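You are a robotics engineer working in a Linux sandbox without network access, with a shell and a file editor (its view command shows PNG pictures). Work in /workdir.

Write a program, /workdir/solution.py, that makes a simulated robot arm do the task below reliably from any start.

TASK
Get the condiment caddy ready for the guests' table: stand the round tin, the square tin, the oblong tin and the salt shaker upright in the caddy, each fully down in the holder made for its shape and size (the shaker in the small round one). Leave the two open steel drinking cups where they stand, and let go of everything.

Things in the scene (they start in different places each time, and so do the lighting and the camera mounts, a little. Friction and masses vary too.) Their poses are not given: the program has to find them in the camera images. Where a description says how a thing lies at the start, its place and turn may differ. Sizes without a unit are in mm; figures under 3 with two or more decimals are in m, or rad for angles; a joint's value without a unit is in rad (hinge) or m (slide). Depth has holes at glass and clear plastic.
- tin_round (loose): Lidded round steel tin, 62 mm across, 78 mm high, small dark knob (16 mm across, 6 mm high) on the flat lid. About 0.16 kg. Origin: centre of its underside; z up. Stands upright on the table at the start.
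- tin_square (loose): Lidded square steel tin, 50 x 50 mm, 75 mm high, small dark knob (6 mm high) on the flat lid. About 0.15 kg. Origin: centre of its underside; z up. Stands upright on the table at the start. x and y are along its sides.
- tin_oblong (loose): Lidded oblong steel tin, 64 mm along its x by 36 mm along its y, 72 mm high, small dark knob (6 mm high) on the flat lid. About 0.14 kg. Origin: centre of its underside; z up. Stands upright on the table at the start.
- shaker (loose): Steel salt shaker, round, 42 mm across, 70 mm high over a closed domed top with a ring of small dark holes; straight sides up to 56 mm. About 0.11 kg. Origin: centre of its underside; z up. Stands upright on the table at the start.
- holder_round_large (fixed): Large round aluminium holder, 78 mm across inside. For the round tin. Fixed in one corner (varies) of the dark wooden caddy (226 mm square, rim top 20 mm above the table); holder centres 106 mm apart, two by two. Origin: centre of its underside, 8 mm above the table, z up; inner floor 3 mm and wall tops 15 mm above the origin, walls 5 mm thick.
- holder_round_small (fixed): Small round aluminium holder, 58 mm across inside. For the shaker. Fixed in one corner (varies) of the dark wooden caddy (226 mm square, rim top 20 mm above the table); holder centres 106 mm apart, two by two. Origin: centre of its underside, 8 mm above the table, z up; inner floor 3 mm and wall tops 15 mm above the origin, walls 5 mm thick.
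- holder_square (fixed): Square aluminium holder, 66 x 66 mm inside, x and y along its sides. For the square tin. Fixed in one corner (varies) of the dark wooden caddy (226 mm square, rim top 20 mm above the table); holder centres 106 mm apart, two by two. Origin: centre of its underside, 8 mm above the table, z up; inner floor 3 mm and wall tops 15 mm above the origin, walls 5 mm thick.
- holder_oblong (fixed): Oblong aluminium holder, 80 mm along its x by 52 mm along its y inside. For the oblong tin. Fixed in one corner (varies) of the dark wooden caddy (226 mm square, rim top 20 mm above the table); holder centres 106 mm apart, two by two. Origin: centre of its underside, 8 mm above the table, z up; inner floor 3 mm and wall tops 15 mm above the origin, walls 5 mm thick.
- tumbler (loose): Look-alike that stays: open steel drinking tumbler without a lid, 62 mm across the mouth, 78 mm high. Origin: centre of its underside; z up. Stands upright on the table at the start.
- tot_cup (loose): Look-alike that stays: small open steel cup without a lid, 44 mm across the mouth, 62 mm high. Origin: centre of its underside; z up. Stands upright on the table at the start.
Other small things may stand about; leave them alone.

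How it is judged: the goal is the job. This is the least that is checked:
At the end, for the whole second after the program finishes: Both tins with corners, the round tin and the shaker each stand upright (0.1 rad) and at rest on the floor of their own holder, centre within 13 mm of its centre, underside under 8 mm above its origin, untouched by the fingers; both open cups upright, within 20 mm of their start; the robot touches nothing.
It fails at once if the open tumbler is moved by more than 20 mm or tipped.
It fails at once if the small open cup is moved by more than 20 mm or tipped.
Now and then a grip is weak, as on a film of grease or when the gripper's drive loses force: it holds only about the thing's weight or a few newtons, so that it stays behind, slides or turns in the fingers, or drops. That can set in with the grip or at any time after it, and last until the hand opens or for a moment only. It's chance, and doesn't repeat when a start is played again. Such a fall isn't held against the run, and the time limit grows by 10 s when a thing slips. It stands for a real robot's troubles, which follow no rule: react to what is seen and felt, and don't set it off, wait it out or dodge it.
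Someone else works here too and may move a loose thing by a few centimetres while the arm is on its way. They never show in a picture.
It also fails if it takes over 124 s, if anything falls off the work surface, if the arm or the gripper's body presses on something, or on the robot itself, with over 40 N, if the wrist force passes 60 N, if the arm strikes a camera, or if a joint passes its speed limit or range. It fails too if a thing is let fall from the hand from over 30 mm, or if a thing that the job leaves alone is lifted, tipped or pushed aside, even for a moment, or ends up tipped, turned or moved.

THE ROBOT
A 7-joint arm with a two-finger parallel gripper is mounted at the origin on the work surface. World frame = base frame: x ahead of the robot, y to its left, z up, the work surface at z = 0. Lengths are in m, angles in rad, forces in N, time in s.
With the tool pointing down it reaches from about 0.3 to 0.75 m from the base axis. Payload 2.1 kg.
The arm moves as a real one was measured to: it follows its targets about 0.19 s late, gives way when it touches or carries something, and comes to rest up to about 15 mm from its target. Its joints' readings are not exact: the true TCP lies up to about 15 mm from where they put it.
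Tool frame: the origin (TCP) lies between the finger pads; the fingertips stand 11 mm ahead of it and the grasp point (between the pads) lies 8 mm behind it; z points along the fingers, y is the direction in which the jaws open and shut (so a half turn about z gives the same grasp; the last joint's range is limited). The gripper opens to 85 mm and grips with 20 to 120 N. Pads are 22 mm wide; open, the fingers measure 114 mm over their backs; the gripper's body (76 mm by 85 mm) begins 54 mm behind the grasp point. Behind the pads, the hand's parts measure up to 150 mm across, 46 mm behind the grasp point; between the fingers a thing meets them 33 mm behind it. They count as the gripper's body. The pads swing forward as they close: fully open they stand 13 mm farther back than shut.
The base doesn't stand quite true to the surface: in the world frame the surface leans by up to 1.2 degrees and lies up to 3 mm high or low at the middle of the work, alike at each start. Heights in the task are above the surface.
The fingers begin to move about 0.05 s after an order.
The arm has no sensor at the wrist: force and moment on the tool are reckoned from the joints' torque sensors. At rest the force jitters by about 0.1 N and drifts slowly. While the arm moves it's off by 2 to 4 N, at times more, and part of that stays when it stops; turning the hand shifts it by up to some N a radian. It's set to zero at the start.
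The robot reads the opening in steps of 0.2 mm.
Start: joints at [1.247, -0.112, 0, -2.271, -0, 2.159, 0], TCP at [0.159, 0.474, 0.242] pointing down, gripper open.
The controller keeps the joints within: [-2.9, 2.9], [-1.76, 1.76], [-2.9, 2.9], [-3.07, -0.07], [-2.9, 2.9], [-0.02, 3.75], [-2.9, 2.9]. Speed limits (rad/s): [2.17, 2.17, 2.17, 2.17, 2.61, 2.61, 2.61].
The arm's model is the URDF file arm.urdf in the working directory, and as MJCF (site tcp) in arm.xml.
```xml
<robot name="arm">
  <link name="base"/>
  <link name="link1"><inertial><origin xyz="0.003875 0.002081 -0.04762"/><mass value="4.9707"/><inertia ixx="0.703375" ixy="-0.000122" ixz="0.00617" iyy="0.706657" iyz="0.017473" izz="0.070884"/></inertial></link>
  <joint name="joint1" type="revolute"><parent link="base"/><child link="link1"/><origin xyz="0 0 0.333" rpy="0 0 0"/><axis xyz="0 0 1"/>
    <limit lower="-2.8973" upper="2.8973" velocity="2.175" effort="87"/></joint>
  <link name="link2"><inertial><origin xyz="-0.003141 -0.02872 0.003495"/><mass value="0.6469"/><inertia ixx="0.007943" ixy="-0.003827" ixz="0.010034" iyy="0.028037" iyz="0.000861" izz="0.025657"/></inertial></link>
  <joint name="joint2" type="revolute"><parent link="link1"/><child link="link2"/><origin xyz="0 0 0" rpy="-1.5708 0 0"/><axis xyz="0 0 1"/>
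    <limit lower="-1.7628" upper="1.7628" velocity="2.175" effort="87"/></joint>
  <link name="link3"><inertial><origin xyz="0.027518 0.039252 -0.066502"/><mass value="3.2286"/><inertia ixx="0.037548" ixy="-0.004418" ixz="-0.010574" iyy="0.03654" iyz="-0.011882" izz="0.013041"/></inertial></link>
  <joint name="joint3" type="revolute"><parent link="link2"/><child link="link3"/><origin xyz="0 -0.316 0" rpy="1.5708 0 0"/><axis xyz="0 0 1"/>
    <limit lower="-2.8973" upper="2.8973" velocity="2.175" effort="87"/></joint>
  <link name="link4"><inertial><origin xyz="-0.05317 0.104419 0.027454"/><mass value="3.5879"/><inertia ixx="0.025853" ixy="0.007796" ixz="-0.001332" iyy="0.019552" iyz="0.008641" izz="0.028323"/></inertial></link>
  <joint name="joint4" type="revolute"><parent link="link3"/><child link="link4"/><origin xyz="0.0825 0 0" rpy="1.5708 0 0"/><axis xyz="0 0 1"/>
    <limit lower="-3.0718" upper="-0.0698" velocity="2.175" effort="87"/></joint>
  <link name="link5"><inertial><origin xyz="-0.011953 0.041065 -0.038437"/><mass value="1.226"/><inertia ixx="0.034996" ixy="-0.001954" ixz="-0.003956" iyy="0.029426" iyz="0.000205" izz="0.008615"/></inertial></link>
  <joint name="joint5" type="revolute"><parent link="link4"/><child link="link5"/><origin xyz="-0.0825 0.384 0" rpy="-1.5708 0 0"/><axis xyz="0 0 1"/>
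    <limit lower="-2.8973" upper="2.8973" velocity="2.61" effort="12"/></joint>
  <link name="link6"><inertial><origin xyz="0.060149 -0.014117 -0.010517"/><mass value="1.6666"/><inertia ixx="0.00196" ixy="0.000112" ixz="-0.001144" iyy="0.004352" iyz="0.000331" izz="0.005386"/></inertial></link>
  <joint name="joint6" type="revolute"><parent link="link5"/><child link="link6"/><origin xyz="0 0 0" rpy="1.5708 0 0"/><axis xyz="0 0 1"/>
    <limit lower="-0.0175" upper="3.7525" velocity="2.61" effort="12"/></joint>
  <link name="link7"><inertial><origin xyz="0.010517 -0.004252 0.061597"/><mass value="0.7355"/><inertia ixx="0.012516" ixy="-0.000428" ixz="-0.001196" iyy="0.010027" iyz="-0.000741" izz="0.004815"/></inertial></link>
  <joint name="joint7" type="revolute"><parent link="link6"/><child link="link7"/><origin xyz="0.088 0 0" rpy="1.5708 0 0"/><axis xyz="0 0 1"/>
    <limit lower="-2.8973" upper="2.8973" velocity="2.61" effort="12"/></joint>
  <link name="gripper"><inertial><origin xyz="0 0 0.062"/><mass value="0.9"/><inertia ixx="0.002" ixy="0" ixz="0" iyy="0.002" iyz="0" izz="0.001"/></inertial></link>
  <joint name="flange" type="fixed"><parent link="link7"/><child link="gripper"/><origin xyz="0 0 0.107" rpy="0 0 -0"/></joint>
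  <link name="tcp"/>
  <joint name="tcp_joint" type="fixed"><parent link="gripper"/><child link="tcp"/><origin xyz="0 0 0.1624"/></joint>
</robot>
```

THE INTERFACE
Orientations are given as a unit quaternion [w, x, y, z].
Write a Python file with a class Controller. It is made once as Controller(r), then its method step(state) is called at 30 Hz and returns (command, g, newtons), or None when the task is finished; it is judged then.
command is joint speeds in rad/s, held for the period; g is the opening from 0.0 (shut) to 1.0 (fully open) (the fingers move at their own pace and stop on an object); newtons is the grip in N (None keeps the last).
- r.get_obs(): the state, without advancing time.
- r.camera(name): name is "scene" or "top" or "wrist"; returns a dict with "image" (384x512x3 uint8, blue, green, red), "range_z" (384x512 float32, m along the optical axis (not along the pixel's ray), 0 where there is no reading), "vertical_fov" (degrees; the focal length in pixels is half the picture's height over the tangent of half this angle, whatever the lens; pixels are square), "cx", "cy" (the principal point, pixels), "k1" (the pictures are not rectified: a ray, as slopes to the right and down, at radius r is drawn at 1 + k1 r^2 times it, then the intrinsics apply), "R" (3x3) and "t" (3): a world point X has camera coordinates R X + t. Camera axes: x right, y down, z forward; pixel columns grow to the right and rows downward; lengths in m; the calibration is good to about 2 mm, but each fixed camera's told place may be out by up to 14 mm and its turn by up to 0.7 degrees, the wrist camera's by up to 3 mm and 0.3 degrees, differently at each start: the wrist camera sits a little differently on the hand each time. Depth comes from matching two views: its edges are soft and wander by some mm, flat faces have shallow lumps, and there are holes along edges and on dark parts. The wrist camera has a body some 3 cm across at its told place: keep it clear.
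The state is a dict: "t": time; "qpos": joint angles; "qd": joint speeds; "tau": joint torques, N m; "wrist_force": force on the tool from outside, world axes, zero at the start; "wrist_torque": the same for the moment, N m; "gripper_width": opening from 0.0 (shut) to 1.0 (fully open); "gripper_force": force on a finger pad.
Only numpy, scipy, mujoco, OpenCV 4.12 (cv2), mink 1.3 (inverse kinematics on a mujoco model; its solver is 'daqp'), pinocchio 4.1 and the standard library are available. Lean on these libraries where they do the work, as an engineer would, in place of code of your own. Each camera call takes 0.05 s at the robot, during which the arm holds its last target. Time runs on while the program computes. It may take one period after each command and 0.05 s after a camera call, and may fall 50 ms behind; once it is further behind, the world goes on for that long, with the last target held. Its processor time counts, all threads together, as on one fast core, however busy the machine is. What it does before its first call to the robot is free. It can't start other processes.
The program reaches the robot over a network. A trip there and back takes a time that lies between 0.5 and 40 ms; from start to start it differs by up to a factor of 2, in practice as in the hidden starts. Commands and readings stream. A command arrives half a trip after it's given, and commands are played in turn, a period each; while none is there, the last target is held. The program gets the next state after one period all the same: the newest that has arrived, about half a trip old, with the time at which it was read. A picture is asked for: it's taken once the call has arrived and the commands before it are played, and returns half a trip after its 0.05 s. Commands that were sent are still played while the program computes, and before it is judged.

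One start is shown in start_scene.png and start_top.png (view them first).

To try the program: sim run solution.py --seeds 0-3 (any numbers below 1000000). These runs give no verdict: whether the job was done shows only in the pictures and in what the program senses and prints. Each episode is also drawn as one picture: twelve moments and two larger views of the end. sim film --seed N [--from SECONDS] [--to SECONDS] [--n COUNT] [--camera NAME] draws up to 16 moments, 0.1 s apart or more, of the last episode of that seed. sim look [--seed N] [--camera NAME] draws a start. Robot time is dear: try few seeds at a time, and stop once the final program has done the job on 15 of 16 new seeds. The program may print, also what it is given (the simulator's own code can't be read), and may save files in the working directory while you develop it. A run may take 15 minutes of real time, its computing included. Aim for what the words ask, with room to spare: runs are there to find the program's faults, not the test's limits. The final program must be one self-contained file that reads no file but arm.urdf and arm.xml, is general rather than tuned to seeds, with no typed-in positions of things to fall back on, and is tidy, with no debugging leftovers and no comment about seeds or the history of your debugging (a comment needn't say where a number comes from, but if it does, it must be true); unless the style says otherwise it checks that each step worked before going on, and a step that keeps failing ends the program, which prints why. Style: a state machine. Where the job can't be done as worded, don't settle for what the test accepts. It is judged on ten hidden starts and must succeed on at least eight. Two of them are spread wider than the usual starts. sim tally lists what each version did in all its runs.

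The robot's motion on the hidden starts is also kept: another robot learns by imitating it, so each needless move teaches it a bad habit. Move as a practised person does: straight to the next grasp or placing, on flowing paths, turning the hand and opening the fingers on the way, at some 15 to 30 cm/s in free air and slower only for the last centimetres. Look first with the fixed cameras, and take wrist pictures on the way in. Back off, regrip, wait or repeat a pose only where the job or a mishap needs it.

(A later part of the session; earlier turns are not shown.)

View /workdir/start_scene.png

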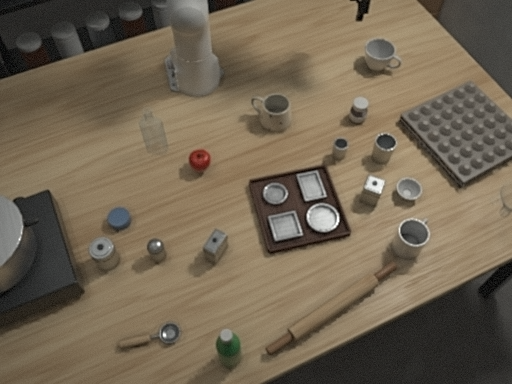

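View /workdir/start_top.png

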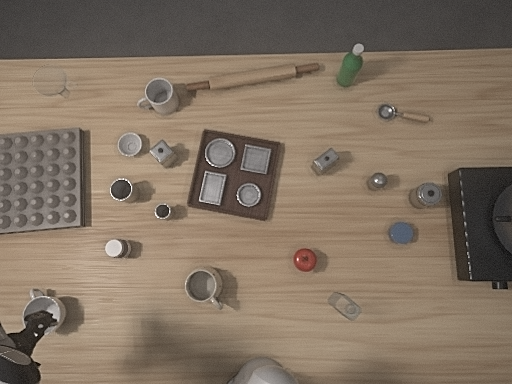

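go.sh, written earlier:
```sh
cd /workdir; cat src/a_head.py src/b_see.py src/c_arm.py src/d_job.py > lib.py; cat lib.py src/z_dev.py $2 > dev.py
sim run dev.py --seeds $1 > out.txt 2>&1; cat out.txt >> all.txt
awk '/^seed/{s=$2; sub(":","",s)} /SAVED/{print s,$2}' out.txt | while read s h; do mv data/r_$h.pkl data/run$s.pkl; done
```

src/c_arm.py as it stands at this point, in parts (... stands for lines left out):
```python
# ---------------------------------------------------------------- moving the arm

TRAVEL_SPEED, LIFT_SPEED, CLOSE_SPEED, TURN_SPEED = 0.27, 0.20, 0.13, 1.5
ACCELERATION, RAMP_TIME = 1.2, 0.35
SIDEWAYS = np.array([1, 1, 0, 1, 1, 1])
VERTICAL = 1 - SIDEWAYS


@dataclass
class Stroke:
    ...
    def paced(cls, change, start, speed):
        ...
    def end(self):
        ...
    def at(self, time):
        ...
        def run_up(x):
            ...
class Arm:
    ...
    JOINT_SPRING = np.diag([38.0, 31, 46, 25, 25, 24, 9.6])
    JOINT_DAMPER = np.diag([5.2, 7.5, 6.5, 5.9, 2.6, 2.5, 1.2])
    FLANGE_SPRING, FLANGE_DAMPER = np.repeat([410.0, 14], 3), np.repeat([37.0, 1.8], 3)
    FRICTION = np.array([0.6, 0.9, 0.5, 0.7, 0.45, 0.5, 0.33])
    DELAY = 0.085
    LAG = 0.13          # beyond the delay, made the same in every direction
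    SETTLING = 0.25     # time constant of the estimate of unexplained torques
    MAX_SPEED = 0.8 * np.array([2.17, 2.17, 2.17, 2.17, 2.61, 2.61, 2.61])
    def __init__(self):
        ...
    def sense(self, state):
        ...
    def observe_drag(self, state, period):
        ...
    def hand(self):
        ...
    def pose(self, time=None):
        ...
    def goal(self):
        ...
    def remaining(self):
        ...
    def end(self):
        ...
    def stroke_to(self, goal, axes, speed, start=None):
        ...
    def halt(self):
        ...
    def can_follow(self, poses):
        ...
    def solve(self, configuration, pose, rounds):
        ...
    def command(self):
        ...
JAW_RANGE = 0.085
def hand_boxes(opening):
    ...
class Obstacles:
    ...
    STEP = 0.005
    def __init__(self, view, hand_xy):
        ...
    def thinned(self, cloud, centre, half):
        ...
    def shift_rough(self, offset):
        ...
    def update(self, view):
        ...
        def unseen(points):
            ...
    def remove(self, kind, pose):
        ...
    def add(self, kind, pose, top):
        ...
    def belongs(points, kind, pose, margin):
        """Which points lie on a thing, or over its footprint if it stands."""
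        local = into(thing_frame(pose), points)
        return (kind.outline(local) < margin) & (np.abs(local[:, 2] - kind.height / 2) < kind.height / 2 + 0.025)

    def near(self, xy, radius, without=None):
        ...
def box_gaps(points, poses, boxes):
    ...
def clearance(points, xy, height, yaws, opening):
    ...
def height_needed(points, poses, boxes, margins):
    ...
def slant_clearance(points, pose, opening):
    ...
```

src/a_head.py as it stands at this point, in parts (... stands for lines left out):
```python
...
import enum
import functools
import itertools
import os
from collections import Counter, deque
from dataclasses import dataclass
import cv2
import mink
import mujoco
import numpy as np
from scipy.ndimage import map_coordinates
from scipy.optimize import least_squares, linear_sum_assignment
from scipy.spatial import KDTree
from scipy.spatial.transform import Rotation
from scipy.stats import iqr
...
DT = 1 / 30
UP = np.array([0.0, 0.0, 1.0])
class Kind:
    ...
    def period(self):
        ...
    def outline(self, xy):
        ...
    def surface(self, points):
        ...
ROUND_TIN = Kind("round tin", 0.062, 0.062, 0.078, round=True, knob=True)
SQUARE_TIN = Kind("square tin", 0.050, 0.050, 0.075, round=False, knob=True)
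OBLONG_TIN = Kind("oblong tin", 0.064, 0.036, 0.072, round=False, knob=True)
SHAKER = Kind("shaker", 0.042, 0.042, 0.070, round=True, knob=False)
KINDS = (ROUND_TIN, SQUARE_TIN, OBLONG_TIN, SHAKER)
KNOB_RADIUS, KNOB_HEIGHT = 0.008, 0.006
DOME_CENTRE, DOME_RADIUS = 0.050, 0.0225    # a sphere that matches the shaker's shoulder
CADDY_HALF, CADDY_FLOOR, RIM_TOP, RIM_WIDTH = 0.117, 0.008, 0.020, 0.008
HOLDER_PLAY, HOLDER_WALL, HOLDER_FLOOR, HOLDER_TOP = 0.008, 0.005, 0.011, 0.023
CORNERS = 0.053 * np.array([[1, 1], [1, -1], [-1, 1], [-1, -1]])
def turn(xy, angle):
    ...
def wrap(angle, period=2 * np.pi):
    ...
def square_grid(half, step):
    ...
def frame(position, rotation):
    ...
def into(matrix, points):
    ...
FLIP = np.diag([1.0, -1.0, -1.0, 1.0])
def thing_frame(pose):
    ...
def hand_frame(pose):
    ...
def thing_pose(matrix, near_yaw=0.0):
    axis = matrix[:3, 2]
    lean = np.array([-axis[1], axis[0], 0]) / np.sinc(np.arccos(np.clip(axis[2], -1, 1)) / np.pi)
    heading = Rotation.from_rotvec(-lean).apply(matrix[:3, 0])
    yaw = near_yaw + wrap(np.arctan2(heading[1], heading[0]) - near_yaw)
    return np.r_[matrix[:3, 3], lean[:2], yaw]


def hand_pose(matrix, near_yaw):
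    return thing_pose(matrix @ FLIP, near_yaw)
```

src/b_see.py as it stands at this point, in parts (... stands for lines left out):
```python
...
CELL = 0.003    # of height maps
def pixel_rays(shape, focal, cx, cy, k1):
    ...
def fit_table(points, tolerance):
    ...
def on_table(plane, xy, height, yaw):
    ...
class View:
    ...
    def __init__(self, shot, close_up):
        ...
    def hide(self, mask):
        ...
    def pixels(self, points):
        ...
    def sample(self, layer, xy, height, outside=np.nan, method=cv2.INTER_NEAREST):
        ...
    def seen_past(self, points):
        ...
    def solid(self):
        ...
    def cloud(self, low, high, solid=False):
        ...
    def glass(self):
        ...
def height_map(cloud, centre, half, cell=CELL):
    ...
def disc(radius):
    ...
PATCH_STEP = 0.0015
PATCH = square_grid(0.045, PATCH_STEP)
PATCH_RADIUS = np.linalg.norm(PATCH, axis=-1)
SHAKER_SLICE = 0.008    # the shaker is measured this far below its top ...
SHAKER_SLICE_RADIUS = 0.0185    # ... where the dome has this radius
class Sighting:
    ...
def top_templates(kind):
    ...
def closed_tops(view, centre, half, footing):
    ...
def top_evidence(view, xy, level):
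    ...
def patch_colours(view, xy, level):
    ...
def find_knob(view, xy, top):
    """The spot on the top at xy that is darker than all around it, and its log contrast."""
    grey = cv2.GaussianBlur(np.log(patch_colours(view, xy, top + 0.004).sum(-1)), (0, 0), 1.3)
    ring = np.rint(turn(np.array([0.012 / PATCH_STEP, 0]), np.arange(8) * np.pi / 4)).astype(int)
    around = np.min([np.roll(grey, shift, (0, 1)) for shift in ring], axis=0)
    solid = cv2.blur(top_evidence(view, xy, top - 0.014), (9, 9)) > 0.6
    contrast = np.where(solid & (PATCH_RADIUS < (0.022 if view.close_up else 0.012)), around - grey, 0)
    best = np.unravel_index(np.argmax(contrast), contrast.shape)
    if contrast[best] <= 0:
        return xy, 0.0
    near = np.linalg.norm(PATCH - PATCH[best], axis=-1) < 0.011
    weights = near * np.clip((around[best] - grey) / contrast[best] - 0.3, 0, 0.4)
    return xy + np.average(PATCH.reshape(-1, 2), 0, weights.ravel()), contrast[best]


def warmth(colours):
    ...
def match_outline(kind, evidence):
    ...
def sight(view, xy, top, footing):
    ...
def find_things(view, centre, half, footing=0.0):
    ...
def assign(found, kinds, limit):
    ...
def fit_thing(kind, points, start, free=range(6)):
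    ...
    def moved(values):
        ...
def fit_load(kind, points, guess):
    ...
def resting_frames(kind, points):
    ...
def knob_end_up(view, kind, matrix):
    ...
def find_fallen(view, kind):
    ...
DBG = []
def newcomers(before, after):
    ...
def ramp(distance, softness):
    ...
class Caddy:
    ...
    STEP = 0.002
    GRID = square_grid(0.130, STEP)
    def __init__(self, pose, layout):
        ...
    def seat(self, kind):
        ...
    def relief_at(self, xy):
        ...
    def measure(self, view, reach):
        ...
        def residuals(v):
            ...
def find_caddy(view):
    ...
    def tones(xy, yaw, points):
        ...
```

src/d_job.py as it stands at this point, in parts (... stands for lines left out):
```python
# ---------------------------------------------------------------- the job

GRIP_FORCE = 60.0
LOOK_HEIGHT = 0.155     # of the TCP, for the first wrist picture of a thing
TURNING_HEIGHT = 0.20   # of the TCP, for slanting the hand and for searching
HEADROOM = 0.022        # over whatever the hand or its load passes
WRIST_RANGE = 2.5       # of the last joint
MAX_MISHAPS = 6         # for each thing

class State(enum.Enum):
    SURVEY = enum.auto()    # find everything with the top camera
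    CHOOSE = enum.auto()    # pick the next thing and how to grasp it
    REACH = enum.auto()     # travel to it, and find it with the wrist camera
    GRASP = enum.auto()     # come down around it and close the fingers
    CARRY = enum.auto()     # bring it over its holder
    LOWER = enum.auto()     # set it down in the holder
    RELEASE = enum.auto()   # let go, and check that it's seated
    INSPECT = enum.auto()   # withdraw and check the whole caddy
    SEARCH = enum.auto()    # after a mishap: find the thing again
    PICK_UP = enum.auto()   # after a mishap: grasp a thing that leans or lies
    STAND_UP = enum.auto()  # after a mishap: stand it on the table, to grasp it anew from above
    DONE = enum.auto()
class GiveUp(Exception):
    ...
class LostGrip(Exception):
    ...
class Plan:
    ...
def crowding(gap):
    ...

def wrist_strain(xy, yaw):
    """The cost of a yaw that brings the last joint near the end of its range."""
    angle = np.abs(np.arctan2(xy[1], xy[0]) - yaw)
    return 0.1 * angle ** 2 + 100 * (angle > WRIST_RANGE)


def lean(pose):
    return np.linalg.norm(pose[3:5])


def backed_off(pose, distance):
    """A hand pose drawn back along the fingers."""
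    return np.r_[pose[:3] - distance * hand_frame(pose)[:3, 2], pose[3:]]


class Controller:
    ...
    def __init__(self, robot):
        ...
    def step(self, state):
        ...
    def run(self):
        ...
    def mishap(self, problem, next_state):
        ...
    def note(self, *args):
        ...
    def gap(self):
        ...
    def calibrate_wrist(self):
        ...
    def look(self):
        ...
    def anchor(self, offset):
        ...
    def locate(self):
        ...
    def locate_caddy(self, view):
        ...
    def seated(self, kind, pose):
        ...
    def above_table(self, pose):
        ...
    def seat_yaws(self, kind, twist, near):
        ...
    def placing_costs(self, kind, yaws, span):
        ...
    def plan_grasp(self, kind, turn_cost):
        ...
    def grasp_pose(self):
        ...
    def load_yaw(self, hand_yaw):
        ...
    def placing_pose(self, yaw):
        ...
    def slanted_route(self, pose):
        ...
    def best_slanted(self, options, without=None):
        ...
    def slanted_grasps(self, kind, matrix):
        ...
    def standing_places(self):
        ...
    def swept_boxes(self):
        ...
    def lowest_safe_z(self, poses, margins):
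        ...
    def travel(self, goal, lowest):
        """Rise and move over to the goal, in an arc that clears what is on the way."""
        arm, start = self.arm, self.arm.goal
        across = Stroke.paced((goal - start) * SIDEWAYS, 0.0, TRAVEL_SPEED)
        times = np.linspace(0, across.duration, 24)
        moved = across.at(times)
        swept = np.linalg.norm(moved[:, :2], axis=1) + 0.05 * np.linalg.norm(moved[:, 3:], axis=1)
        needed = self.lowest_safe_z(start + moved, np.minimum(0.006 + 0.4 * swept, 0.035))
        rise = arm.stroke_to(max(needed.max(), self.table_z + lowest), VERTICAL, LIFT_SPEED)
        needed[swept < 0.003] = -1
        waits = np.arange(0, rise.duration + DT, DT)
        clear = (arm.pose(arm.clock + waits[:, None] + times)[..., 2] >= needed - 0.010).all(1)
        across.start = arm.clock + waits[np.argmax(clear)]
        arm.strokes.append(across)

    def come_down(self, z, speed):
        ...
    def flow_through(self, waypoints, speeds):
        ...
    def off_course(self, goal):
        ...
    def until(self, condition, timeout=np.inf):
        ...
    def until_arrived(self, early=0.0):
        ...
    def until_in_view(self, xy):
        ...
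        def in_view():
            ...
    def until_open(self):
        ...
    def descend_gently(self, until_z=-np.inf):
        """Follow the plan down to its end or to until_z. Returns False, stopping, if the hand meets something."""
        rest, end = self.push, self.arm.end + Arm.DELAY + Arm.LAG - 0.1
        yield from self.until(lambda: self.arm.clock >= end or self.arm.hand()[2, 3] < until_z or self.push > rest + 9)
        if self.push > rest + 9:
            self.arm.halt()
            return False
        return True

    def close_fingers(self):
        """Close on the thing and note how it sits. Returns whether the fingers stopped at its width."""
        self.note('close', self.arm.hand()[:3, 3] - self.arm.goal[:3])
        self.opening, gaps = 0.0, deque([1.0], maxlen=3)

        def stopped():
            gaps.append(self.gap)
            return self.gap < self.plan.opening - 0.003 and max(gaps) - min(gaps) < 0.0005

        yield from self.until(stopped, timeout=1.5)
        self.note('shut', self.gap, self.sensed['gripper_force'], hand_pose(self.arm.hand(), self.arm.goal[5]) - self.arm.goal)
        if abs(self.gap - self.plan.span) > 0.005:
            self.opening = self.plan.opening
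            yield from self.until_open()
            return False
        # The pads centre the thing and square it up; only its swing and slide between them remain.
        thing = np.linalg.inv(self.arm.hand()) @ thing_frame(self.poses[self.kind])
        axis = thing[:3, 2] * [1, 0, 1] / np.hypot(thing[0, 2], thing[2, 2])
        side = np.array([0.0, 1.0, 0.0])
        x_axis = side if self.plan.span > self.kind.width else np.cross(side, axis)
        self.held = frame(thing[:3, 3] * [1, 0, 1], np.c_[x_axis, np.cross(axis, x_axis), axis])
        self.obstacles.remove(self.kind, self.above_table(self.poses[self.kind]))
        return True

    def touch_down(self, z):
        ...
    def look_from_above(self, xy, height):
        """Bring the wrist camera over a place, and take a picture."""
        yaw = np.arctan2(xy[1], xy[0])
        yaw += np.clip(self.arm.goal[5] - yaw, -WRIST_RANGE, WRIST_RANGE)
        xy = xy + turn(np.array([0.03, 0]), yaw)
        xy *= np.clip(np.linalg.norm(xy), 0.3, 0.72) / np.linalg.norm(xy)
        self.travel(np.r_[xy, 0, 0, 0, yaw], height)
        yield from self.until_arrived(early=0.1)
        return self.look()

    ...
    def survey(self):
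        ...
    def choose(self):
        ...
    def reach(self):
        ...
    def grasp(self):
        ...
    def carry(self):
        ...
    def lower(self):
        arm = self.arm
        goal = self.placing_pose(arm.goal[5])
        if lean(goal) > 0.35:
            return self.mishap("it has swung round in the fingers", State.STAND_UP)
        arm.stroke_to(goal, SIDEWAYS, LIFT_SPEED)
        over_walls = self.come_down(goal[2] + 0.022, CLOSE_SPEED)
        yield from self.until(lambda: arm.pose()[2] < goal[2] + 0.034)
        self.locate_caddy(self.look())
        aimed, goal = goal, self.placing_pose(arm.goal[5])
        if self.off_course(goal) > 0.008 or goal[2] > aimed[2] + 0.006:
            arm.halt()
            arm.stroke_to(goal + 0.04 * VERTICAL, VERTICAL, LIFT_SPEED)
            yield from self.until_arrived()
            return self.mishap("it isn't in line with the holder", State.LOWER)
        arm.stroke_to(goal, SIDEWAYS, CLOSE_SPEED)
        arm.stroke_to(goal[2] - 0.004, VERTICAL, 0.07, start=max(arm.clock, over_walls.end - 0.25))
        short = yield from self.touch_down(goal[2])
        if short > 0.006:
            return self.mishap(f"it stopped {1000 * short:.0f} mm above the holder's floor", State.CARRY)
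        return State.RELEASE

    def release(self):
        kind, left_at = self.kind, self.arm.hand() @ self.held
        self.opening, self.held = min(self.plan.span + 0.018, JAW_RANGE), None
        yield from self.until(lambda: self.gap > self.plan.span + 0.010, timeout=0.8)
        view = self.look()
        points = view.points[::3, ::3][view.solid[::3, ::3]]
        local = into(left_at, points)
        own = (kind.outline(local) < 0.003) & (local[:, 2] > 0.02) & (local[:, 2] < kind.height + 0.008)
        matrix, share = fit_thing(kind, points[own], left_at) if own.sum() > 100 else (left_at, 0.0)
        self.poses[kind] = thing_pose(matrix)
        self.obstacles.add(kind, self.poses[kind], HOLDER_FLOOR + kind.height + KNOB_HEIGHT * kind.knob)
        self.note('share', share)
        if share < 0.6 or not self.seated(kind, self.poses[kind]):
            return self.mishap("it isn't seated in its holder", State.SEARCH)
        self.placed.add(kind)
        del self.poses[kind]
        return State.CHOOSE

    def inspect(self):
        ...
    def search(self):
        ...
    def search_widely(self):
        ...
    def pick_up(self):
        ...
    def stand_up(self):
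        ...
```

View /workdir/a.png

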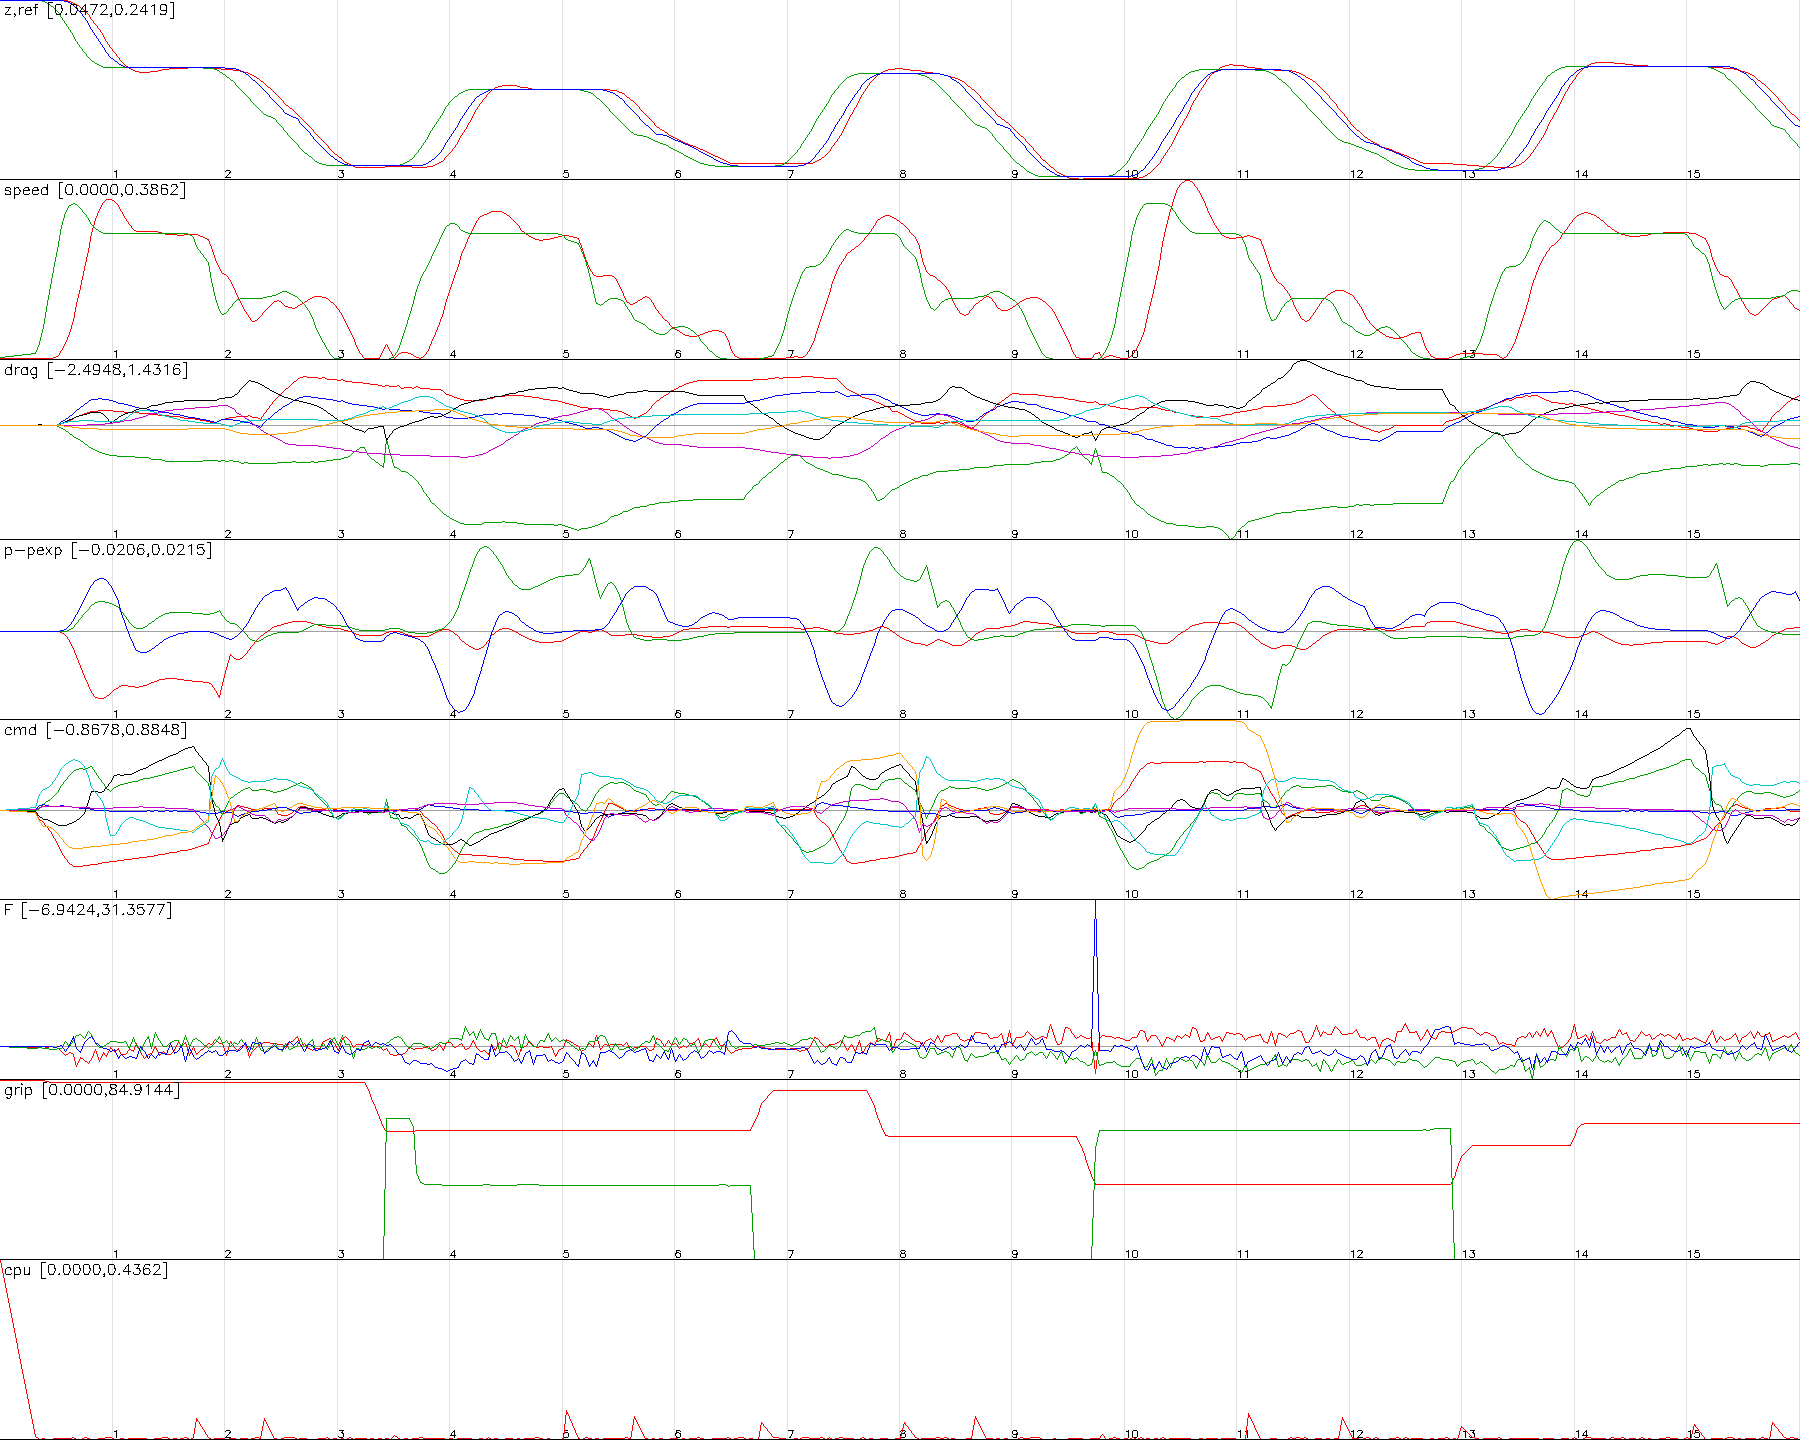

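```bash
cd /workdir; python - <<'E'
import pickle,k as K
log,pics=pickle.load(open('data/run1.pkl','rb'))
for l in log:
    if 19.2<l['t']<20.7: print(round(l['t'],2),round(l['gripper_width']*85,1),round(l['gripper_force'],1),l['wrist_force'].round(),K.fk(l['qpos'])[0])
E
```

View /workdir/pics/film_38_1.png

```text
19.21 35.3 60.7 [-2.  1. -2.] [0.5658 0.0586 0.1034]
19.24 35.5 25.1 [-3. -0.  0.] [0.5657 0.0585 0.0996]
19.27 35.7 11.5 [ 0. -0. -3.] [0.5656 0.0585 0.0964]
19.31 35.7 9.0 [-1.  2. -1.] [0.5658 0.0585 0.0937]
19.34 35.7 8.1 [-1.  2. -1.] [0.566  0.0584 0.0913]
19.38 35.0 66.8 [-1.  1. -1.] [0.5662 0.0585 0.0891]
19.41 35.0 66.8 [-2. -1. -1.] [0.5665 0.0585 0.087 ]
19.44 35.0 66.8 [-3. -1. -1.] [0.5667 0.0585 0.0852]
19.48 35.0 66.8 [-2. -1. -0.] [0.567  0.0586 0.0834]
19.51 35.0 66.8 [-2.  0. -0.] [0.5673 0.0586 0.0817]
19.54 35.0 66.8 [-3.  0. -1.] [0.5675 0.0586 0.0801]
19.57 35.0 66.8 [-2.  1. -1.] [0.5677 0.0587 0.0785]
19.61 35.0 66.8 [-2.  1.  0.] [0.5679 0.0587 0.0768]
19.64 35.0 66.8 [-3.  2. -0.] [0.5681 0.0587 0.0751]
19.68 35.0 66.8 [-4.  0.  2.] [0.5682 0.0588 0.0732]
19.71 35.0 66.8 [-2. -0. -1.] [0.5683 0.0588 0.0713]
19.74 35.0 66.8 [-2. -1. -1.] [0.5683 0.0588 0.0693]
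19.77 35.0 68.3 [-2. -0.  7.] [0.5687 0.0588 0.0682]
19.81 35.0 67.2 [-2. -1.  0.] [0.5698 0.059  0.0685]
19.84 35.0 69.4 [-6. -1. 12.] [0.5699 0.059  0.0681]
19.88 35.0 68.2 [-4. -2.  7.] [0.5702 0.059  0.0681]
19.91 35.0 67.8 [-2. -1.  5.] [0.5703 0.059  0.0681]
19.94 35.0 68.0 [-2. -1.  5.] [0.5703 0.059  0.0681]
19.98 35.0 68.0 [-3. -1.  4.] [0.5703 0.059  0.0681]
20.01 35.0 68.0 [-3. -1.  4.] [0.5703 0.059  0.0681]
20.04 35.0 68.0 [-3. -1.  5.] [0.5703 0.059  0.0681]
20.07 35.0 68.0 [-3. -1.  5.] [0.5703 0.059  0.0681]
20.11 35.0 68.0 [-3. -1.  5.] [0.5703 0.059  0.0681]
20.14 35.0 68.0 [-3. -1.  5.] [0.5703 0.059  0.0681]
20.18 35.0 68.0 [-3. -1.  5.] [0.5703 0.059  0.0681]
20.21 35.0 68.0 [-3. -1.  5.] [0.5702 0.059  0.0681]
20.24 35.0 68.0 [-3. -1.  5.] [0.5702 0.059  0.0681]
20.27 35.0 68.0 [-2. -1.  4.] [0.5702 0.059  0.0681]
20.31 35.0 67.8 [-1. -1.  2.] [0.5702 0.059  0.0682]
20.34 35.0 67.5 [-1.  0.  0.] [0.5701 0.059  0.0682]
20.38 35.0 67.3 [-1.  1. -1.] [0.5698 0.059  0.0683]
20.41 35.0 67.1 [-1.  1. -2.] [0.5689 0.0589 0.0686]
20.44 35.0 67.1 [-0. -0. -3.] [0.5677 0.0587 0.0691]
20.48 35.0 67.1 [-1. -1. -3.] [0.5666 0.0586 0.0704]
20.51 35.0 67.1 [-2.  1. -3.] [0.5656 0.0585 0.0726]
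20.54 35.0 67.1 [ 0. -0. -2.] [0.5649 0.0584 0.0758]
20.64 35.0 67.1 [-3.  0. -1.] [0.5638 0.0582 0.0911]
20.68 35.0 67.1 [-3.  0. -1.] [0.5639 0.0582 0.0973]
```

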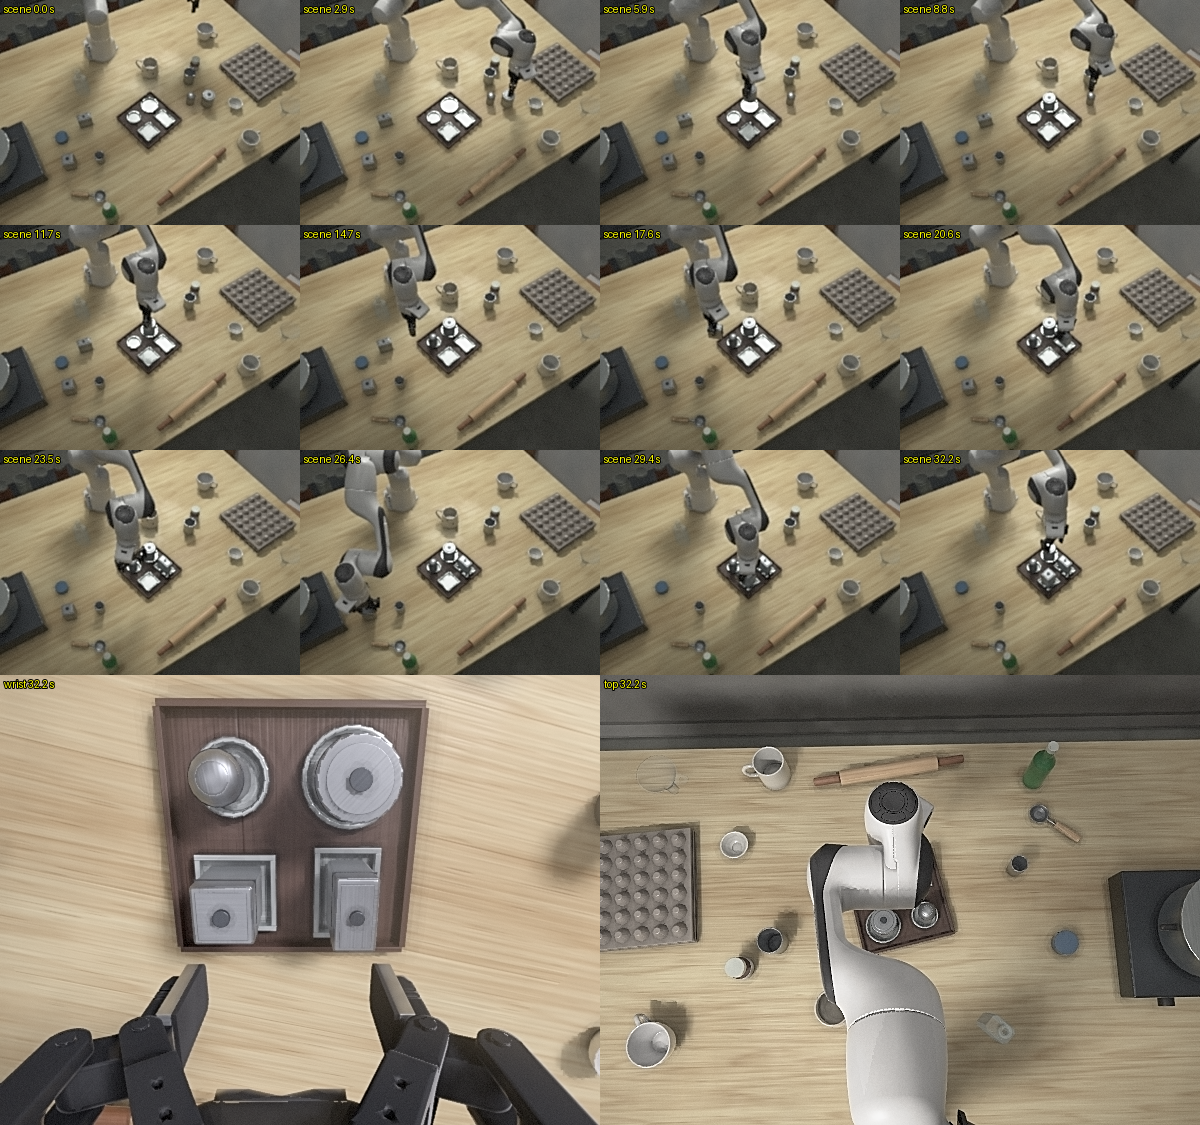

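```bash
cd /workdir; python - <<'E'
def rep(f,*pairs):
    s=open(f).read()
    for a,b in pairs:
        assert a in s,a
        s=s.replace(a,b)
    open(f,'w').write(s)
open('rep.py','w').write('''def rep(f,*pairs):
    s=open(f).read()
    for a,b in pairs:
        assert a in s,a
        s=s.replace(a,b)
    open(f,'w').write(s)
''')
rep('src/c_arm.py',("0.27, 0.20, 0.13, 1.5","0.26, 0.18, 0.13, 1.5"),
('''        local = into(thing_frame(pose), points)
        return (kind.outline(local) < margin) & (np.abs(local[:, 2] - kind.height / 2) < kind.height / 2 + 0.025)
''','''        local = into(thing_frame(pose), points)
        return kind.outline(local) < margin if lean(pose) < 0.1 else kind.surface(local) < margin
'''))
rep('src/a_head.py',('''def hand_pose(matrix, near_yaw):
    return thing_pose(matrix @ FLIP, near_yaw)
''','''def hand_pose(matrix, near_yaw):
    return thing_pose(matrix @ FLIP, near_yaw)


def lean(pose):
    return np.linalg.norm(pose[3:5])
'''),('''    lean = np.array([-axis[1], axis[0], 0])''','''    tilt = np.array([-axis[1], axis[0], 0])'''),("from_rotvec(-lean)","from_rotvec(-tilt)"),("lean[:2], yaw]","tilt[:2], yaw]"))
rep('src/b_see.py',("top + 0.004).sum","top + 0.002).sum"))
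rep('src/d_job.py',('''def lean(pose):
    return np.linalg.norm(pose[3:5])


''',''),("GRIP_FORCE = 60.0","GRIP_FORCE = 50.0"),
('''        needed[swept < 0.003] = -1
''','''        if rise.change[2] < 0:
            rise.duration = max(rise.duration, 0.8 * across.duration)
        needed[swept < 0.003] = -1
'''),
('''        if short > 0.006:
            return self.mishap(f"it''','''        if short > 0.005:
            self.look()     # it may have slid down in the fingers
            short = arm.hand()[2, 3] - self.placing_pose(arm.goal[5])[2]
        if short > 0.006:
            return self.mishap(f"it'''),
("rest, end = self.push, self.arm.end + Arm.DELAY + Arm.LAG - 0.1","rest, end = self.push, self.arm.end + Arm.DELAY + Arm.LAG - 0.13"),
("self.opening, gaps = 0.0, deque([1.0], maxlen=3)","self.opening, gaps = 0.0, deque([1.0], maxlen=2)"),
("turn(np.array([0.03, 0]), yaw)","turn(np.array([0.045, 0]), yaw)"),
("        self.note('share', share)\n","        self.note('share', share, 'YAW', kind.name[:3], self.arm.goal[5])\n"),
)
E
cat > sm.sh <<'E'
grep -E '^seed.*ran|peaks|^    [0-9A-Z]|Traceback|File|Error|^seed [0-9]+:' out.txt | grep -v SAVED | cut -c1-220
E
bash go.sh 2-9; bash sm.sh
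```

```text
seed 2: ran (30.81 s, 0.26 s of it while the program computed)
  peaks (forces smoothed over 0.04 s; joint_speed as a share of its limit): {'wrist_N': 15.49, 'joint_speed': 0.43}; upsets: ['tin_round was moved 19 mm at 2.2 s']
    All four things stand in their holders.
seed 3: ran (29.93 s, 0.23 s of it while the program computed)
  peaks (forces smoothed over 0.04 s; joint_speed as a share of its limit): {'wrist_N': 15.15, 'joint_speed': 0.52}; upsets: ['tin_round was moved 25 mm at 5.0 s']
    All four things stand in their holders.
seed 4: ran (30.1 s, 0.19 s of it while the program computed)
  peaks (forces smoothed over 0.04 s; joint_speed as a share of its limit): {'wrist_N': 14.09, 'joint_speed': 0.43}
    All four things stand in their holders.
seed 5: ran (31.55 s, 0.25 s of it while the program computed)
  peaks (forces smoothed over 0.04 s; joint_speed as a share of its limit): {'wrist_N': 14.32, 'joint_speed': 0.45}
    24.4 s, square tin: it has moved
    All four things stand in their holders.
seed 6: ran (27.25 s, 0.23 s of it while the program computed)
  peaks (forces smoothed over 0.04 s; joint_speed as a share of its limit): {'wrist_N': 11.91, 'joint_speed': 0.46}
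    All four things stand in their holders.
seed 7: ran (31.82 s, 0.2 s of it while the program computed)
  peaks (forces smoothed over 0.04 s; joint_speed as a share of its limit): {'wrist_N': 13.69, 'joint_speed': 0.58}
    All four things stand in their holders.
seed 8: ran (29.97 s, 0.23 s of it while the program computed)
  peaks (forces smoothed over 0.04 s; joint_speed as a share of its limit): {'wrist_N': 12.21, 'joint_speed': 0.36}; upsets: ['tin_round was moved 16 mm at 21.7 s']
    All four things stand in their holders.
seed 9: ran (32.98 s, 0.45 s of it while the program computed)
  peaks (forces smoothed over 0.04 s; joint_speed as a share of its limit): {'wrist_N': 12.42, 'joint_speed': 0.49}; upsets: ['tin_round was moved 22 mm at 4.0 s']
    28.1 s, round tin: it doesn't look seated from above
    29.8 s, round tin: it doesn't look seated from above
    All four things stand in their holders.
```

```bash
cd /workdir; awk '/^seed 5: ran/,/SAVED/' out.txt | tail -42 | head -14; awk '/^seed 9: ran/,/SAVED/' out.txt | cut -c1-250| tail -36; grep -E ' aim |choose' out.txt | cut -c1-260; cat > ev.py <<'E'
import pickle,sys,numpy as np
for s in sys.argv[1:]:
    log,pics=pickle.load(open(f'data/run{s}.pkl','rb'))
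    w=[(round(l['t'],2),l['state'],round(l['gripper_force'])) for l in log if l['state'] in('CARRY','LOWER','STAND_UP') and l['gripper_force']<20]
    print(s,len(w),w[:1],w[-1:], 'cpu',sorted(round(l['cpu'],3) for l in log)[-5:])
E
python ev.py 2 3 4 5 6 7 8 9
```

```text
      13.79 entering [-0.0014 -0.0011  0.019 ]
      14.09 down [ 0.0004 -0.0006  0.0075] 0.0035051434462074274 2.3549302949234825
      14.26 share 0.9928400954653938 YAW obl -1.6530424677443543
      14.26 seated oblong tin [-0.0008 -0.0002  0.003   0.0064  0.0041] -0.020634286569815252
      14.26 choose [('square tin', array([ 0.9774,  0.072 , -0.0045, 12.813 ])), ('shaker', array([-1.1294,  0.064 ,  0.0066,  3.522 ]))] shaker
      16.02 locate [('shaker', array([-0.0052,  0.0084, -0.    ,  0.    ]), 0.36332798, array([ 0.4411, 71.1604,  0.4796]))] [-0.0061 -0.0941  0.1526]
      16.02 aim [0.     0.064  0.032  0.0379]
      16.65 locate [('shaker', array([0.0017, 0.0002, 0.0019, 0.    ]), 2.285103, array([ 0.4178, 73.2637,  0.4443]))] [-0.005   0.0027  0.1305]
      17.48 close [-0.0004  0.0013  0.0005]
      17.74 shut 0.040778103044496486 50.79199760220945 [-0.0007  0.0007 -0.0007 -0.0001  0.0066 -0.0028]
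      19.91 load [-0.0014  0.     -0.002 ] [-0.0263  0.     -0.9997] [-0.0003  0.      0.0353]
      19.91 caddy [-0.0044 -0.0056 -0.0027  0.002   0.0002 -0.0092] (538, 2.0677945208429396, 4)
      20.77 load [-0.0005  0.      0.0001] [-0.0146  0.     -0.9999] [-0.0009  0.      0.0354]
      20.77 caddy [-0.0017  0.0011 -0.0007  0.0066  0.0063  0.0072] (494, 2.454517985572462, 5)
      19.07 caddy [-0.0036  0.0014 -0.0019 -0.0026  0.0028  0.0029] (549, 2.361708184925492, 6)
      19.62 entering [ 0.001  -0.0004  0.0193]
      19.96 down [ 0.0018 -0.0003  0.0057] 0.001731245926840222 -0.510726630786448
      20.12 share 0.9976190476190476 YAW rou 0.15808492341986125
      20.12 seated round tin [ 0.0017  0.0003  0.0017  0.0041 -0.001 ] -0.0
      20.12 choose [('shaker', array([0.6817, 0.064 , 0.0034, 5.0964]))] shaker
      21.49 locate [('shaker', array([-0.0059, -0.0106,  0.0034,  0.    ]), 0.28771123, array([ 0.2038, 71.9007, -0.0312]))] [0.0714 0.0578 0.1606]
      21.49 aim [0.     0.064  0.032  0.0195]
      22.16 locate [('shaker', array([-0.0021,  0.0023, -0.0014,  0.    ]), 0.25968105, array([ 0.205 , 64.8978, -0.0285]))] [-0.001  -0.      0.1301]
      22.99 close [-0.0012  0.0001  0.0001]
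      23.26 shut 0.040538231850117096 51.07508682645857 [-0.0013  0.0004 -0.0009  0.0047  0.0045  0.0048]
      24.66 load [ 0.0039  0.     -0.0009] [-0.0296  0.     -0.9996] [0.0047 0.     0.0362]
      24.66 caddy [ 0.0037 -0.0004  0.0016 -0.0032  0.0012 -0.0036] (524, 1.8090089689563604, 6)
      25.49 load [-0.0001  0.      0.    ] [-0.0286  0.     -0.9996] [0.0046 0.     0.0362]
      25.49 caddy [-0.      0.0021  0.0008  0.0024 -0.0032  0.001 ] (488, 2.172154082422193, 5)
      25.99 entering [ 0.001  -0.0008  0.0199]
      26.36 down [ 0.002  -0.0006  0.0049] 0.0008596509368317545 2.0231516787934374
      26.52 share 1.0 YAW sha 0.9428613012034104
      26.52 seated shaker [ 0.0028 -0.0009  0.0005  0.0053 -0.0228] 0.0
      28.06 caddy [-0.0003 -0.0082 -0.0008 -0.0025  0.0029 -0.0084] (506, 1.8932538717753924, 8)
    28.1 s, round tin: it doesn't look seated from above
      28.89 found [ 0.6141 -0.088   0.0186 -0.0187 -0.0201 -2.1557] [-0.0201  0.0187  0.9996]
      28.89 caddy [-0.0027  0.0029 -0.0015  0.0019  0.0034  0.0039] (527, 1.878482590086609, 5)
      28.89 seated round tin [ 0.0016 -0.0002  0.0017 -0.0063 -0.0081] -0.0
      29.84 caddy [ 0.0025 -0.0032  0.0014 -0.0003 -0.0047 -0.0019] (513, 1.872620481120659, 3)
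    29.8 s, round tin: it doesn't look seated from above
      30.64 found [ 0.6156 -0.0896  0.0187 -0.0119 -0.0034  1.2558] [-0.0034  0.0119  0.9999]
      30.64 caddy [-0.0021  0.003  -0.0015  0.      0.0055  0.0061] (519, 1.9569134210222736, 4)
      30.64 seated round tin [ 0.0024 -0.0015  0.0018  0.0008  0.0078] -0.0
      31.61 caddy [ 0.0024 -0.0028  0.0015 -0.0009 -0.0069 -0.0078] (503, 1.6312389969105785, 5)
      31.61 seated round tin [ 0.0009 -0.0011  0.0001 -0.003   0.0059] -0.0
      31.61 seated square tin [ 0.0024 -0.002  -0.0007 -0.003   0.0059] 0.018983584498147854
      31.61 seated oblong tin [ 0.0018 -0.0022 -0.0005 -0.003   0.0059] 0.018983584498147854
      31.61 seated shaker [ 0.0016 -0.0034 -0.     -0.003   0.0059] -0.0
    All four things stand in their holders.
    SAVED fb68b3
      0.00 choose [('round tin', array([1.247 , 0.084 , 0.0336, 0.2091])), ('square tin', array([-0.5236,  0.072 ,  0.0223,  1.4596])), ('oblong tin', array([-0.3142,  0.085 ,  0.0148,  3.5853])), ('shaker', array([1.247 , 0.064 , 0.015 , 0.3742]))] shaker
      1.53 aim [0.     0.064  0.032  0.0335]
      6.06 choose [('round tin', array([2.2939, 0.084 , 0.0167, 1.6106])), ('square tin', array([-0.5236,  0.072 ,  0.0223,  1.4809])), ('oblong tin', array([-0.3142,  0.085 ,  0.0148,  3.5513]))] square tin
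      8.59 aim [-0.0349  0.072   0.028   0.0314]
      12.74 choose [('round tin', array([-0.7029,  0.084 ,  0.0178,  0.6155])), ('oblong tin', array([1.2566, 0.058 , 0.0196, 2.382 ]))] round tin
      15.07 aim [-0.2618  0.084   0.028   0.0227]
      20.63 choose [('oblong tin', array([-1.885 ,  0.058 ,  0.0196,  1.9838]))] oblong tin
      22.90 aim [0.0698 0.058  0.028  0.0122]
      0.00 choose [('round tin', array([1.247 , 0.084 , 0.0177, 0.4619])), ('square tin', array([-1.2566,  0.072 ,  0.0172,  2.2442])), ('oblong tin', array([2.2689, 0.085 , 0.0134, 3.1662])), ('shaker', array([-0.8474,  0.064 ,  0.0177,  1.5621]))] oblong tin
      1.58 aim [0.0349 0.085  0.028  0.017 ]
      6.54 choose [('round tin', array([1.3744, 0.084 , 0.0177, 0.9585])), ('square tin', array([-1.2566,  0.072 ,  0.0172,  2.5089])), ('shaker', array([-0.72  ,  0.064 ,  0.0159,  1.8106]))] round tin
      7.88 aim [0.    0.084 0.028 0.05 ]
      12.40 choose [('square tin', array([-1.2566,  0.072 ,  0.0172,  1.953 ])), ('shaker', array([-0.72  ,  0.064 ,  0.0159,  1.2596]))] shaker
      14.23 aim [0.     0.064  0.032  0.0115]
      19.53 choose [('square tin', array([0.3142, 0.072 , 0.0054, 4.2283]))] square tin
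      21.73 aim [0.0698 0.072  0.028  0.0487]
      0.00 choose [('round tin', array([1.5088, 0.084 , 0.0169, 0.8969])), ('square tin', array([1.1519, 0.072 , 0.0111, 1.4088])), ('oblong tin', array([0.9076, 0.058 , 0.0206, 1.0278])), ('shaker', array([-0.8474,  0.064 ,  0.0185,  1.5331]))] oblong tin
      1.88 aim [0.1396 0.058  0.028  0.0273]
      7.38 choose [('round tin', array([-0.1859,  0.084 ,  0.0172,  0.0436])), ('square tin', array([1.1519, 0.072 , 0.0111, 2.3113])), ('shaker', array([-0.7095,  0.064 ,  0.0163,  0.465 ]))] round tin
      9.34 aim [0.    0.084 0.028 0.05 ]
      14.97 choose [('square tin', array([1.1519, 0.072 , 0.0111, 2.5177])), ('shaker', array([0.5993, 0.064 , 0.0125, 1.3478]))] square tin
      16.50 aim [0.0349 0.072  0.028  0.0086]
      20.58 choose [('shaker', array([0.8678, 0.064 , 0.0144, 1.0294]))] shaker
      22.55 aim [0.     0.064  0.032  0.0211]
      0.00 choose [('round tin', array([0.4616, 0.084 , 0.009 , 2.2446])), ('square tin', array([-0.5934,  0.072 ,  0.0072,  4.0925])), ('oblong tin', array([1.6755, 0.085 , 0.0177, 2.1421])), ('shaker', array([1.7706, 0.064 , 0.0094, 2.3925]))] round tin
      1.75 aim [-0.2618  0.084   0.028   0.0247]
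      7.53 choose [('square tin', array([ 0.9774,  0.072 , -0.0045, 11.517 ])), ('oblong tin', array([-1.4661,  0.085 ,  0.0177,  2.6778])), ('shaker', array([-1.1093,  0.064 ,  0.007 ,  3.9158]))] oblong tin
      9.33 aim [0.0698 0.085  0.028  0.0286]
      14.26 choose [('square tin', array([ 0.9774,  0.072 , -0.0045, 12.813 ])), ('shaker', array([-1.1294,  0.064 ,  0.0066,  3.522 ]))] shaker
      16.02 aim [0.     0.064  0.032  0.0379]
      21.84 choose [('square tin', array([0.9774, 0.072 , 0.0167, 2.1024]))] square tin
      23.68 aim [0.1745 0.072  0.028  0.0177]
      24.41 aim [-0.1396  0.072   0.028   0.05  ]
      0.00 choose [('round tin', array([0.9852, 0.084 , 0.0142, 0.5877])), ('square tin', array([-0.0349,  0.072 ,  0.0277,  0.9198])), ('oblong tin', array([-0.2094,  0.058 ,  0.0136,  1.5372])), ('shaker', array([1.247 , 0.064 , 0.0155, 0.3516]))] round tin
      2.12 aim [0.    0.084 0.028 0.019]
      6.77 choose [('square tin', array([-0.0349,  0.072 ,  0.0277,  0.7252])), ('oblong tin', array([1.3614, 0.085 , 0.0427, 1.995 ])), ('shaker', array([0.723 , 0.064 , 0.0212, 0.2448]))] shaker
      8.43 aim [0.     0.064  0.032  0.0203]
      12.84 choose [('square tin', array([-0.0349,  0.072 ,  0.0277,  0.5403])), ('oblong tin', array([-0.2094,  0.058 ,  0.0136,  1.483 ]))] square tin
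      14.24 aim [0.0698 0.072  0.028  0.0291]
      18.17 choose [('oblong tin', array([-0.2094,  0.058 ,  0.0136,  0.9567]))] oblong tin
      19.96 aim [0.1047 0.058  0.028  0.0186]
      0.00 choose [('round tin', array([1.247 , 0.084 , 0.0244, 0.2045])), ('square tin', array([1.6755, 0.072 , 0.0253, 1.3116])), ('oblong tin', array([0.384 , 0.058 , 0.0112, 1.9093])), ('shaker', array([1.247 , 0.064 , 0.014 , 0.7957]))] round tin
      2.79 aim [0.    0.084 0.028 0.05 ]
      6.88 choose [('square tin', array([1.6755, 0.072 , 0.0253, 1.2959])), ('oblong tin', array([1.9548, 0.085 , 0.0098, 3.6583])), ('shaker', array([0.9849, 0.064 , 0.014 , 0.9739]))] shaker
      8.75 aim [0.     0.064  0.032  0.0284]
      14.05 choose [('square tin', array([1.6755, 0.064 , 0.0179, 3.6657])), ('oblong tin', array([1.9548, 0.085 , 0.0098, 4.0282]))] oblong tin
      16.02 aim [-0.0349  0.085   0.028   0.05  ]
      21.05 choose [('square tin', array([1.6755, 0.064 , 0.0179, 3.1607]))] square tin
      22.98 aim [-1.5359  0.072   0.028   0.0103]
      0.00 choose [('round tin', array([1.247 , 0.084 , 0.0156, 0.6346])), ('square tin', array([-0.733 ,  0.072 ,  0.0221,  2.0322])), ('oblong tin', array([1.3963, 0.058 , 0.0197, 1.0245])), ('shaker', array([1.7706, 0.056 , 0.0152, 2.9034]))] oblong tin
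      1.68 aim [0.     0.058  0.028  0.0307]
      6.80 choose [('round tin', array([0.1705, 0.084 , 0.0144, 0.3386])), ('square tin', array([-0.733 ,  0.072 ,  0.0221,  1.2885])), ('shaker', array([0.1705, 0.064 , 0.0245, 0.016 ]))] shaker
      8.40 aim [0.    0.064 0.032 0.031]
      12.46 choose [('round tin', array([0.1704, 0.084 , 0.0144, 0.3386])), ('square tin', array([-0.733 ,  0.072 ,  0.0221,  1.2851]))] square tin
      14.46 aim [0.    0.072 0.028 0.05 ]
      19.46 choose [('round tin', array([0.1693, 0.084 , 0.0144, 0.4924]))] round tin
      21.76 aim [0.     0.084  0.028  0.0225]
      0.00 choose [('round tin', array([1.247 , 0.084 , 0.0167, 0.2993])), ('square tin', array([1.0821, 0.072 , 0.0222, 0.7949])), ('oblong tin', array([0.2443, 0.058 , 0.0187, 0.8246])), ('shaker', array([-0.3238,  0.064 ,  0.0136,  1.5016]))] square tin
      1.64 aim [-0.0349  0.072   0.028   0.0203]
      6.88 choose [('round tin', array([0.1626, 0.084 , 0.0054, 3.2676])), ('oblong tin', array([0.2443, 0.058 , 0.0187, 0.3689])), ('shaker', array([-0.361 ,  0.064 ,  0.0127,  0.9497]))] oblong tin
      8.64 aim [0.0349 0.058  0.028  0.0265]
      13.37 choose [('round tin', array([0.1584, 0.084 , 0.0052, 3.342 ])), ('shaker', array([0.682 , 0.064 , 0.0034, 4.8731]))] round tin
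      15.13 aim [0.     0.084  0.028  0.0498]
      20.12 choose [('shaker', array([0.6817, 0.064 , 0.0034, 5.0964]))] shaker
      21.49 aim [0.     0.064  0.032  0.0195]
2 0 [] [] cpu [0.064, 0.066, 0.073, 0.081, 0.461]
3 0 [] [] cpu [0.074, 0.074, 0.074, 0.079, 0.47]
4 2 [(24.75, 'CARRY', 9)] [(24.78, 'CARRY', 7)] cpu [0.066, 0.071, 0.076, 0.08, 0.46]
5 0 [] [] cpu [0.064, 0.066, 0.071, 0.081, 0.464]
6 0 [] [] cpu [0.067, 0.073, 0.076, 0.08, 0.434]
7 0 [] [] cpu [0.068, 0.075, 0.084, 0.092, 0.429]
8 0 [] [] cpu [0.065, 0.065, 0.071, 0.082, 0.437]
9 0 [] [] cpu [0.103, 0.108, 0.333, 0.414, 0.484]
```

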